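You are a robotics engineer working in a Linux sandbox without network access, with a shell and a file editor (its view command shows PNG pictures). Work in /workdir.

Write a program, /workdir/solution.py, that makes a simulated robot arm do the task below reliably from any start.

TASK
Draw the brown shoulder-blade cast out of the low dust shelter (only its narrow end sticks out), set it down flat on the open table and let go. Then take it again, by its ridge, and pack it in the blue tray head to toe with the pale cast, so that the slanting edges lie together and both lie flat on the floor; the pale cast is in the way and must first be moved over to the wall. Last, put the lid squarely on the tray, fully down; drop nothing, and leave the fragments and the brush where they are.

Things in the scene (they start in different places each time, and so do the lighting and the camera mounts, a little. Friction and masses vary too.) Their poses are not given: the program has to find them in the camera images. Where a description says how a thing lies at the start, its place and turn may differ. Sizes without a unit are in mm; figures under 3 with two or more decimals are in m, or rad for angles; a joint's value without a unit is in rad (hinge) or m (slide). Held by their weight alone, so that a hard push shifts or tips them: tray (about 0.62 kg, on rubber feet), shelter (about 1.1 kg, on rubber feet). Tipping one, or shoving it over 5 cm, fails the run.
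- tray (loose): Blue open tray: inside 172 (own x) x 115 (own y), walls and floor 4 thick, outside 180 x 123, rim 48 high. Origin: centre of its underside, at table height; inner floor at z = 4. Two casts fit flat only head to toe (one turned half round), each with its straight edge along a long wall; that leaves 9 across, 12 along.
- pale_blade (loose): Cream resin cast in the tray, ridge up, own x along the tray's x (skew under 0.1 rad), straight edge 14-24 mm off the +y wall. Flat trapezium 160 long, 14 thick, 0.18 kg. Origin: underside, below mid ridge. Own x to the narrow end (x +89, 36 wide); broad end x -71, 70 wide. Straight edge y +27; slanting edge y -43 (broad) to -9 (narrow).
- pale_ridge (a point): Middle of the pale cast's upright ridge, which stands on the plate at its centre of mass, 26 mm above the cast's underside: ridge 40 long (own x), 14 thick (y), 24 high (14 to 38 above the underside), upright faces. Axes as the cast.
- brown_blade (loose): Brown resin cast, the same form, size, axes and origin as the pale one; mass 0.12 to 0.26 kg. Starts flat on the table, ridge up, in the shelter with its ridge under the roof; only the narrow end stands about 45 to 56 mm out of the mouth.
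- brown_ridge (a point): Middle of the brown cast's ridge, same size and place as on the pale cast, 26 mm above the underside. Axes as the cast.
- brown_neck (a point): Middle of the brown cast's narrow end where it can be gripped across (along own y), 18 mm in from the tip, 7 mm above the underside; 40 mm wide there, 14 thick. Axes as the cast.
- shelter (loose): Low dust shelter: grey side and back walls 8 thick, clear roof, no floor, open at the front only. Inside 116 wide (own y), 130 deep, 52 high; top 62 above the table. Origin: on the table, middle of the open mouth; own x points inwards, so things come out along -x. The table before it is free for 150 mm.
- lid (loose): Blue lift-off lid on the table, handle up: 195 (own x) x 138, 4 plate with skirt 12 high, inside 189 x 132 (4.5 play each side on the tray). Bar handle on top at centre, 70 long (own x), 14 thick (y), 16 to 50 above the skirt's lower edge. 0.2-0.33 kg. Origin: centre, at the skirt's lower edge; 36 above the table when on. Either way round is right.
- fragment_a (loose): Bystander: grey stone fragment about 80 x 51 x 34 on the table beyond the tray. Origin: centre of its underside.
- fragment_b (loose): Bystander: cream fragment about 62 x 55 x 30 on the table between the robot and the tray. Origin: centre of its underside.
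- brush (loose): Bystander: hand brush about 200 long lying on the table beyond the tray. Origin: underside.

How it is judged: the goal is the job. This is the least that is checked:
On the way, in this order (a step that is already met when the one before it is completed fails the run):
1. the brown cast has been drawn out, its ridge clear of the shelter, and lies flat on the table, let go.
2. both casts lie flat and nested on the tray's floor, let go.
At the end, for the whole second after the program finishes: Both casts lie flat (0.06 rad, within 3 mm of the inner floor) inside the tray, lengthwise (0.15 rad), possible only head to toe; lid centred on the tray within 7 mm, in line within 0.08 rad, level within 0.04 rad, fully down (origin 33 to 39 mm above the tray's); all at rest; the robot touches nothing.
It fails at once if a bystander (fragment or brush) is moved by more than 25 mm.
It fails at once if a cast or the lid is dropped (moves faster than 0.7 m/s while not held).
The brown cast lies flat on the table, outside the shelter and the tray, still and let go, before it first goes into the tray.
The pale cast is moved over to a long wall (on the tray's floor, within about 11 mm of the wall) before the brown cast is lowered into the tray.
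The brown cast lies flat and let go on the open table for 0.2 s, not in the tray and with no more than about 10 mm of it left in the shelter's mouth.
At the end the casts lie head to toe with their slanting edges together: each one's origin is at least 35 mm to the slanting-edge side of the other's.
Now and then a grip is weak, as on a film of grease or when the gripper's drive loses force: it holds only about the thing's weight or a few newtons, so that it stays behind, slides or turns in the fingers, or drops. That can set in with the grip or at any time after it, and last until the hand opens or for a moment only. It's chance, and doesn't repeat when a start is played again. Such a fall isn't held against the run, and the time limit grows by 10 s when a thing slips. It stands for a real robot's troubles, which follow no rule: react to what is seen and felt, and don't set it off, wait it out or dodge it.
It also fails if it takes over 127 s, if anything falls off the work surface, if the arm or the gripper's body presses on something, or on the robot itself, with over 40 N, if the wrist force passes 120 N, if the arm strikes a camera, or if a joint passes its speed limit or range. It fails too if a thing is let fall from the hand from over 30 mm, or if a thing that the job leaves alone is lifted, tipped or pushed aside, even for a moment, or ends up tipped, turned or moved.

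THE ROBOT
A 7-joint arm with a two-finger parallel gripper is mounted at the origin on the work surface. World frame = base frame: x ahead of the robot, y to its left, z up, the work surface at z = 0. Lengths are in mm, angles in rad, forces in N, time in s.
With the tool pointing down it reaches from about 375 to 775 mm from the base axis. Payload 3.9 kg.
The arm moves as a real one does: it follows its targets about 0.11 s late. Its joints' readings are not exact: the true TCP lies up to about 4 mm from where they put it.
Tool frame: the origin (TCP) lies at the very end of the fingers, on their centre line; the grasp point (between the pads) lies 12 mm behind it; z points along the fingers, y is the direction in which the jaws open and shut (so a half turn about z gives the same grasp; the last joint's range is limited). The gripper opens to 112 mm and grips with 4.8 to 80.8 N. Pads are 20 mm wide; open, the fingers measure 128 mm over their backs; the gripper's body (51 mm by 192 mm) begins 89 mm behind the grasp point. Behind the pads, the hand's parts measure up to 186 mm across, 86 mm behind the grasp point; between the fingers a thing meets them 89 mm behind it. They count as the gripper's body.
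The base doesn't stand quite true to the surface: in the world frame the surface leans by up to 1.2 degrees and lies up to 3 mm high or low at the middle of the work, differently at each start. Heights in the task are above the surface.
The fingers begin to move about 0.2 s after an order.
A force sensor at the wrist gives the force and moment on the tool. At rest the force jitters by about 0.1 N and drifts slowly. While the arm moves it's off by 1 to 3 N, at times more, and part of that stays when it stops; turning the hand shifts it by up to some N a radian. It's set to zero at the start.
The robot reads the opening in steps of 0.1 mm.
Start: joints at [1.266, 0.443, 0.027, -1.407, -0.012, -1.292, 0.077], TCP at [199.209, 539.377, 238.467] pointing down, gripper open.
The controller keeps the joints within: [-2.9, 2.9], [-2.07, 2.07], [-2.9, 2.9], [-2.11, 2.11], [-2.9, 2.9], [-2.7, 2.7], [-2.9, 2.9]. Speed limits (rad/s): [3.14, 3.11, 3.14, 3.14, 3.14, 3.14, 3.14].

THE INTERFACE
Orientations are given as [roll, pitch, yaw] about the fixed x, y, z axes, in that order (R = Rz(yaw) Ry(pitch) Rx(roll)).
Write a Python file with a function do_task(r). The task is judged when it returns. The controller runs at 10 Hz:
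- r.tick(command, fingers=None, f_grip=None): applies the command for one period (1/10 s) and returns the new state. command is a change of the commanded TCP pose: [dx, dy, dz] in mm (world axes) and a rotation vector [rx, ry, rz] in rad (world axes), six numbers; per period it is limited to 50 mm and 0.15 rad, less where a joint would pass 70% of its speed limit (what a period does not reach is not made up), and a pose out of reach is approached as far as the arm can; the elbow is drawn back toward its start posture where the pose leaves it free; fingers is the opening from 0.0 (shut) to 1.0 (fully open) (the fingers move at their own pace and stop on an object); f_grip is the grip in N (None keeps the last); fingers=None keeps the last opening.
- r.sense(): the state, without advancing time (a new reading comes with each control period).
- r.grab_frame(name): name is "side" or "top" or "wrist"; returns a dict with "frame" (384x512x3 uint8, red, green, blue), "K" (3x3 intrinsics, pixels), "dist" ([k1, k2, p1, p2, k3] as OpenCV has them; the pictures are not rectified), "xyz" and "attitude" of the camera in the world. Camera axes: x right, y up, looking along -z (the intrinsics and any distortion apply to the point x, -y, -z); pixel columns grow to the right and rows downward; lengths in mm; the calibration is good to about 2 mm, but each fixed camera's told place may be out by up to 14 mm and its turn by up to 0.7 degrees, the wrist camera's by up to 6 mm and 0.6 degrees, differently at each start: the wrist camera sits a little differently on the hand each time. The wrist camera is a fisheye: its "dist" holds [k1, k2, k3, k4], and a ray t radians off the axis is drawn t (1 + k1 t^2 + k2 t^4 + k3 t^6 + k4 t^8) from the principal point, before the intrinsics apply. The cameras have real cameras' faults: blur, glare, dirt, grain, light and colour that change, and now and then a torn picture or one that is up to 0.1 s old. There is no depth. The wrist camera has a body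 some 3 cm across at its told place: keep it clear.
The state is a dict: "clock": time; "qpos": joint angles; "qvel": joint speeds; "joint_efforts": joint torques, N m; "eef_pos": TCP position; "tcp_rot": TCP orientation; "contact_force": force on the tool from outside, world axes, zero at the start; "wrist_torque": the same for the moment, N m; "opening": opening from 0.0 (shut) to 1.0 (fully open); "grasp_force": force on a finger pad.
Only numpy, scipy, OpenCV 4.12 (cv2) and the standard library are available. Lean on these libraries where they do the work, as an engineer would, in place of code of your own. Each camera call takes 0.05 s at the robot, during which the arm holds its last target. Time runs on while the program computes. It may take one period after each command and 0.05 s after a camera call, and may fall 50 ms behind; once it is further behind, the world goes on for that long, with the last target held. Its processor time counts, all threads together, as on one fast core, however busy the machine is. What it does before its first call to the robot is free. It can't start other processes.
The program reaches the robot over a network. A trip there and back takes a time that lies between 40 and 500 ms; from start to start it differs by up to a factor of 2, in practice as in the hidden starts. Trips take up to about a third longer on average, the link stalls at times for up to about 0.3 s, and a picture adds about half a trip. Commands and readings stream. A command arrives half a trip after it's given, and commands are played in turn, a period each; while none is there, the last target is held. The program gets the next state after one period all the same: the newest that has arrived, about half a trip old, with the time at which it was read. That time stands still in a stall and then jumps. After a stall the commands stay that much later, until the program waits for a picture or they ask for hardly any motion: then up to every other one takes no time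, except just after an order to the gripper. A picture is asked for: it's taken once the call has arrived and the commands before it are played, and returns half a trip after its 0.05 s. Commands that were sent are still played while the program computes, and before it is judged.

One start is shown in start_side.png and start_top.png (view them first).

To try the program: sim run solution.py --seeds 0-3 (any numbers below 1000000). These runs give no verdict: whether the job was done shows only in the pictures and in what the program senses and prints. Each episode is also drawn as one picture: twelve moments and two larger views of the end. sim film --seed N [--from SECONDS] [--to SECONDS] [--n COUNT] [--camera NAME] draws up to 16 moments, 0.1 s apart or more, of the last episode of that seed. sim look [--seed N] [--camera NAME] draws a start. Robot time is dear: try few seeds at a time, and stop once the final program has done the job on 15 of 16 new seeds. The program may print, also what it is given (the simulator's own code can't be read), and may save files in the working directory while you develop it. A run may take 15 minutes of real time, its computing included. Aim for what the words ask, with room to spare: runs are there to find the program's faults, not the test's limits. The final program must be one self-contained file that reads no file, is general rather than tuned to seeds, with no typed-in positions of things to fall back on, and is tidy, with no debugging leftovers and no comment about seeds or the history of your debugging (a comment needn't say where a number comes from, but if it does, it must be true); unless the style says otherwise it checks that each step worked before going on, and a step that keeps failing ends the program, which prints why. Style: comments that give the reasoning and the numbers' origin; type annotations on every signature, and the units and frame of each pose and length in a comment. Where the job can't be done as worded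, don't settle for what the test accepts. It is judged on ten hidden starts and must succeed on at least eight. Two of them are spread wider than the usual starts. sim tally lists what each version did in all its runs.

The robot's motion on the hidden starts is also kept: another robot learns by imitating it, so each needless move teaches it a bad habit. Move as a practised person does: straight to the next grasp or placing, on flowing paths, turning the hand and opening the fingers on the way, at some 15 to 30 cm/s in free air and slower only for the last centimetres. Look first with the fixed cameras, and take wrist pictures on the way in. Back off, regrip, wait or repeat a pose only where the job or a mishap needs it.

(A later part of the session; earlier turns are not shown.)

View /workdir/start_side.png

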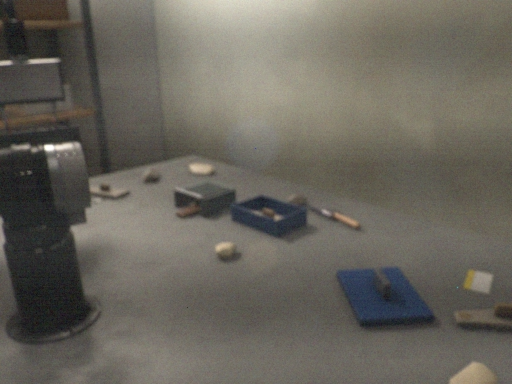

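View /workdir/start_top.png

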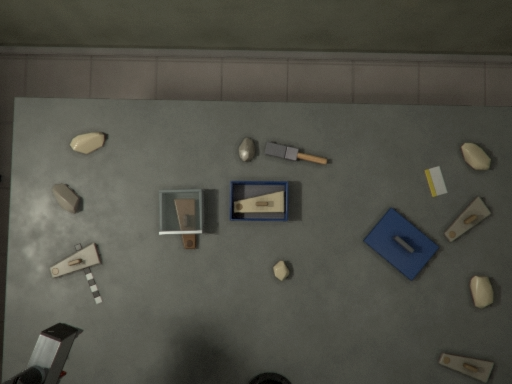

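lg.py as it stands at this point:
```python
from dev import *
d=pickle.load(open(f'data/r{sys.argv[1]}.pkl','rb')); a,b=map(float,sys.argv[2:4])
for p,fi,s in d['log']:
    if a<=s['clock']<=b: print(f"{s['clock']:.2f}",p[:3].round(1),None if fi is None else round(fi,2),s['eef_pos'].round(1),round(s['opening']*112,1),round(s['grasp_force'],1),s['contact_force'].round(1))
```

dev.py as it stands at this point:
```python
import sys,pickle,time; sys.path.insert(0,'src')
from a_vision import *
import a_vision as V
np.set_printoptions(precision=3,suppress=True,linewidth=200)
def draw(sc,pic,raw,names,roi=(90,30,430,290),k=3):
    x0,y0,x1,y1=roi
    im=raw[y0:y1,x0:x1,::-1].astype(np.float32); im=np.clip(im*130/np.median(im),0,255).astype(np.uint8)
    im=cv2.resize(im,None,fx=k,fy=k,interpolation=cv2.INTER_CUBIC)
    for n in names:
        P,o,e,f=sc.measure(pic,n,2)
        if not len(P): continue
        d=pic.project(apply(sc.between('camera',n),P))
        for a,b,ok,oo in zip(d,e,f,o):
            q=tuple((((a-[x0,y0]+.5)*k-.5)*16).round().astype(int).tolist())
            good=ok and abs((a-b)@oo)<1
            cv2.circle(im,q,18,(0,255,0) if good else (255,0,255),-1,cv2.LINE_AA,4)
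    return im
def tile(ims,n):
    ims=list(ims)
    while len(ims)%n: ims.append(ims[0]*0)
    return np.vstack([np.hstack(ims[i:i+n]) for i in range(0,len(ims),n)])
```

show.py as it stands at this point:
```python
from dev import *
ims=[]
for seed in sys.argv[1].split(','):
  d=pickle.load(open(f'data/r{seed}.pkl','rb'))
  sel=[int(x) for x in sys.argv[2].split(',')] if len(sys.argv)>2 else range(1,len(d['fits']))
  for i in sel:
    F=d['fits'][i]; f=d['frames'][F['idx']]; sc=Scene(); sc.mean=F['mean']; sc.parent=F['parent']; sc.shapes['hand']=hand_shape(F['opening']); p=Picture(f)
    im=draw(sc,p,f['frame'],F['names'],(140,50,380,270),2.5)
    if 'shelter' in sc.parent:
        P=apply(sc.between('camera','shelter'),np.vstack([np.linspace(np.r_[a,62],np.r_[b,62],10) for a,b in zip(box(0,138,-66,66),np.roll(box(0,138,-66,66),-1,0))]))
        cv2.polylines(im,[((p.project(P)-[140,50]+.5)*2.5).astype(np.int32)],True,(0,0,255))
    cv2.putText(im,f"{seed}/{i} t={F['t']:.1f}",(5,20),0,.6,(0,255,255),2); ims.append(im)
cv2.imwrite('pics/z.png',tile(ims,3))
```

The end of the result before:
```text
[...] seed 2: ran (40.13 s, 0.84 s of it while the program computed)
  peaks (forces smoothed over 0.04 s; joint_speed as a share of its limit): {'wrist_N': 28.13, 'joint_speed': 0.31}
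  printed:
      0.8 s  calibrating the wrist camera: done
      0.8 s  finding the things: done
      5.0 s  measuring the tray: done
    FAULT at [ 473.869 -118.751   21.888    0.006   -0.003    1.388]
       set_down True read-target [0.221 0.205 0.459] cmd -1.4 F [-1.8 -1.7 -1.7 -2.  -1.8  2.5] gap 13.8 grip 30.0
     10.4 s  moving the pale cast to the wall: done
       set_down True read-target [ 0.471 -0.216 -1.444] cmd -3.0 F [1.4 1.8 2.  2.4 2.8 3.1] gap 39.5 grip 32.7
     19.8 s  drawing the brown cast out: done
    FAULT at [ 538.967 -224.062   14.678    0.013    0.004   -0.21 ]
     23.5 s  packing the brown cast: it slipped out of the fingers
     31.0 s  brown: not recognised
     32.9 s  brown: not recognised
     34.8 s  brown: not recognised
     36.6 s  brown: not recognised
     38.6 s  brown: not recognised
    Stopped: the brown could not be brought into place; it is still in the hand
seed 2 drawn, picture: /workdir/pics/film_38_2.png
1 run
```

```bash
cd /workdir; python3 lg.py 2 14.5 19.9|cut -c1-110; python3 - <<'E'
from dev import *
d=pickle.load(open('data/r2.pkl','rb'))
for i,F in enumerate(d['fits']): print(i,round(F['t'],1),F['sup'],F['mean'][35:42],F['parent'].get('brown'))
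E
python3 show.py 2 3,4,5,6,7,8
```

View /workdir/pics/z.png

```text
14.56 [ 577.7 -237.4    2.3] None [ 580.2 -238.4   20.3] 63.1 0.0 [-2.5 -0.7 -0.3]
14.68 [ 577.7 -237.4    1.2] None [ 578.9 -237.9   12.1] 63.1 0.0 [-2.1 -1.1  0.1]
14.76 [ 577.7 -237.4    0.9] 0.0 [ 578.4 -237.8    8.5] 63.1 0.0 [-2.3 -1.  -0. ]
14.88 [ 577.7 -237.4    0.9] None [ 578.1 -237.6    4.3] 63.1 0.0 [-2.3 -1.1 -0.2]
14.97 [ 577.7 -237.4    0.9] None [ 578.  -237.5    2.7] 63.1 0.0 [-2.5 -1.3  0.1]
15.07 [ 577.7 -237.4    0.9] None [ 577.7 -237.5    1.3] 63.1 0.0 [-2.2 -1.   0.1]
15.16 [ 577.7 -237.4    1.2] None [ 577.4 -237.4    0.3] 63.1 0.0 [-2.4 -0.9  0.1]
15.28 [ 577.7 -237.4    1.4] None [ 576.8 -237.2   -1. ] 61.6 0.0 [-2.4 -1.   0.3]
15.38 [ 577.7 -237.4    1.7] None [ 576.4 -237.    -1.9] 52.5 0.0 [-2.3 -0.7  0.2]
15.47 [ 577.7 -237.4    1.9] None [ 576.2 -237.    -2.1] 40.3 6.3 [-2.2 -0.6 -0.6]
15.58 [ 577.7 -237.4    1.9] None [ 576.5 -237.1   -0.8] 39.5 29.8 [-2.4 -0.9 -1.2]
15.68 [ 577.7 -237.4    1.9] None [ 577.  -237.1    0.6] 39.5 29.8 [-2.1 -0.8 -1.2]
15.78 [ 577.7 -237.4    2.2] None [ 577.2 -237.2    1.5] 39.5 29.8 [-2.4 -0.9 -1.3]
15.89 [ 577.7 -237.4    3.2] None [ 577.7 -237.3    2. ] 39.5 29.8 [-2.3 -0.9 -1.5]
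15.98 [ 576.5 -237.1    4.9] None [ 577.7 -237.4    2.2] 39.5 29.8 [-2.3 -0.9 -1.6]
16.09 [ 571.8 -236.2    6.6] None [ 577.7 -237.4    2.3] 39.5 29.8 [-2.3 -0.7 -1.6]
16.17 [ 562.4 -234.4    7.4] None [ 577.8 -237.4    2.6] 39.5 29.8 [-2.5 -0.9 -1.8]
16.26 [ 549.5 -231.9    7.4] None [ 577.8 -237.5    3.6] 39.5 29.8 [-1.9 -1.1 -2.1]
16.37 [ 535.5 -229.2    7.2] None [ 575.4 -236.9    5.3] 39.5 29.8 [-1.4 -1.3 -1.6]
16.48 [ 521.4 -226.5    6.9] None [ 568.9 -235.6    6.7] 39.5 29.8 [-1.4 -1.7 -2.5]
16.58 [ 507.3 -223.7    6.7] None [ 557.9 -233.     7.5] 39.5 29.8 [-1.6 -1.6 -2.1]
16.69 [ 493.3 -221.     6.4] None [ 544.2 -229.4    7.5] 39.5 29.8 [-2.6 -0.9 -2.5]
16.78 [ 480.4 -218.5    6.1] None [ 532.9 -226.5    7.4] 39.5 29.7 [ 0.5 -2.8 -2.8]
16.79 [ 471.  -216.7    5.2] None [ 531.8 -226.3    7.4] 39.5 29.7 [ 0.7 -2.7 -2.5]
16.99 [ 466.3 -215.8    3.8] None [ 504.3 -221.1    7.4] 39.5 32.0 [ 1.3 -3.  -1.2]
17.09 [ 465.1 -215.6    2.1] None [ 491.  -218.7    7.4] 39.5 32.3 [ 0.7 -1.8  0.7]
17.18 [ 465.1 -215.6    0.8] None [ 482.5 -217.     7.4] 39.5 31.8 [-0.3 -2.4  0.3]
17.26 [ 465.1 -215.6    0.1] None [ 477.8 -216.7    6.8] 39.5 32.5 [ 2.5 -2.4  2.3]
17.38 [ 465.1 -215.6   -0. ] None [ 469.  -215.8    5.1] 39.5 32.1 [ 0.3 -1.4  1.8]
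17.48 [ 465.1 -215.6   -0.2] None [ 466.  -215.8    3.4] 39.5 31.5 [ 1.1 -1.7  0.5]
17.59 [ 465.1 -215.6   -0.4] None [ 465.3 -216.4    2.8] 39.5 30.6 [ 0.8 -0.9 -0.6]
17.68 [ 465.1 -215.6   -0.6] None [ 465.  -217.     2.6] 39.5 30.4 [ 0.  -0.8 -1.4]
17.77 [ 465.1 -215.6   -0.8] None [ 464.8 -217.2    2.5] 39.5 30.5 [-0.4 -1.3 -1.1]
17.88 [ 465.1 -215.6   -1. ] None [ 465.1 -216.8    2.2] 39.5 31.5 [-1.5 -2.9 -0.8]
17.98 [ 465.1 -215.6   -1.2] None [ 465.4 -216.5    1.8] 39.5 31.2 [-1.6 -2.6 -0.3]
18.08 [ 465.1 -215.6   -1.4] None [ 465.6 -216.1    1. ] 39.5 31.4 [-0.9 -2.7  0.3]
18.17 [ 465.1 -215.6   -1.6] None [ 465.7 -216.     0.4] 39.5 31.6 [-0.5 -2.9  0.7]
18.28 [ 465.1 -215.6   -1.8] None [ 465.7 -215.9   -0.2] 39.5 31.8 [-0.2 -2.7  1.4]
18.38 [ 465.1 -215.6   -2. ] None [ 465.7 -215.8   -0.5] 39.5 32.0 [ 0.2 -3.1  1.8]
18.48 [ 465.1 -215.6   -2.2] None [ 465.7 -215.8   -0.8] 39.5 32.2 [ 0.3 -2.9  2. ]
18.58 [ 465.1 -215.6   -2.4] None [ 465.7 -215.8   -1. ] 39.5 32.3 [ 0.5 -3.   2.4]
18.69 [ 465.1 -215.6   -2.6] None [ 465.6 -215.8   -1.3] 39.5 32.5 [ 0.9 -3.3  2.8]
18.79 [ 465.1 -215.6   -2.8] None [ 465.6 -215.8   -1.5] 39.5 32.7 [ 1.1 -3.2  3.1]
18.88 [ 465.1 -215.6   -3. ] 0.5 [ 465.7 -215.8   -1.6] 39.5 32.9 [ 1.2 -3.4  3.4]
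18.97 [ 465.1 -215.6    0.5] None [ 465.6 -215.8   -1.8] 39.5 33.0 [ 1.5 -3.3  3.4]
18.97 [ 465.1 -215.6    0.5] None [ 465.6 -215.8   -1.8] 39.5 33.0 [ 1.5 -3.3  3.4]
19.16 [ 465.1 -215.6    0.5] None [ 465.5 -215.8   -2.1] 39.5 33.1 [ 1.1 -2.9  8.2]
0 0.8 {'hand': 0.9391304347826087} [0. 0. 0. 0. 0. 0. 0.] None
1 5.0 {'tray': 1.0, 'pale': 0.9789473684210527} [  88.   -244.      0.      0.      0.      2.96    0.  ] table
2 10.4 {'pale': 0.9782608695652174, 'tray': 1.0} [  71.704 -245.086    0.       0.       0.       2.96     0.   ] table
3 13.1 {'brown': 0.964824120603015} [  73.534 -245.379   -0.044    0.       0.       2.93    -0.34 ] table
4 19.8 {'brown': 0.9583333333333334} [ -36.103 -223.836   -0.045   -0.      -0.       2.932   -0.232] table
5 24.7 {'brown': 1.0} [ -36.524 -223.884    0.004   -0.      -0.       2.934   -0.124] table
6 30.4 {'brown': 0.9824561403508771, 'tray': 0.056338028169014086} [  1.709   0.105 -19.345  -0.      0.     -3.142  -0.083] hand
7 31.0 {'brown': 0.9824561403508771, 'tray': 0.13725490196078433} [  1.766   0.11  -18.491  -0.      0.013  -3.142  -0.106] hand
8 32.2 {'brown': 0.9824561403508771, 'tray': 0.05714285714285714} [  1.751   0.108 -18.308  -0.      0.016  -3.142  -0.107] hand
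9 32.9 {'brown': 0.9824561403508771, 'tray': 0.17142857142857143} [  1.75    0.115 -18.354  -0.      0.015  -3.142  -0.11 ] hand
10 34.1 {'brown': 0.9824561403508771, 'tray': 0.0273972602739726} [  1.754   0.131 -18.229  -0.      0.017  -3.142  -0.109] hand
11 34.8 {'brown': 0.9824561403508771, 'tray': 0.1523809523809524} [  1.758   0.113 -18.341  -0.      0.015  -3.142  -0.111] hand
12 36.0 {'brown': 0.9824561403508771, 'tray': 0.04597701149425287} [  1.751   0.116 -18.189  -0.      0.018  -3.142  -0.112] hand
13 36.6 {'brown': 0.9824561403508771, 'tray': 0.13725490196078433} [  1.766   0.112 -18.393  -0.      0.013  -3.142  -0.112] hand
14 38.0 {'brown': 0.9824561403508771, 'tray': 0.043478260869565216} [  1.764   0.115 -18.181  -0.      0.018  -3.142  -0.112] hand
15 38.6 {'brown': 0.9824561403508771, 'tray': 0.13725490196078433} [  1.77    0.108 -18.252  -0.      0.016  -3.142  -0.113] hand
```

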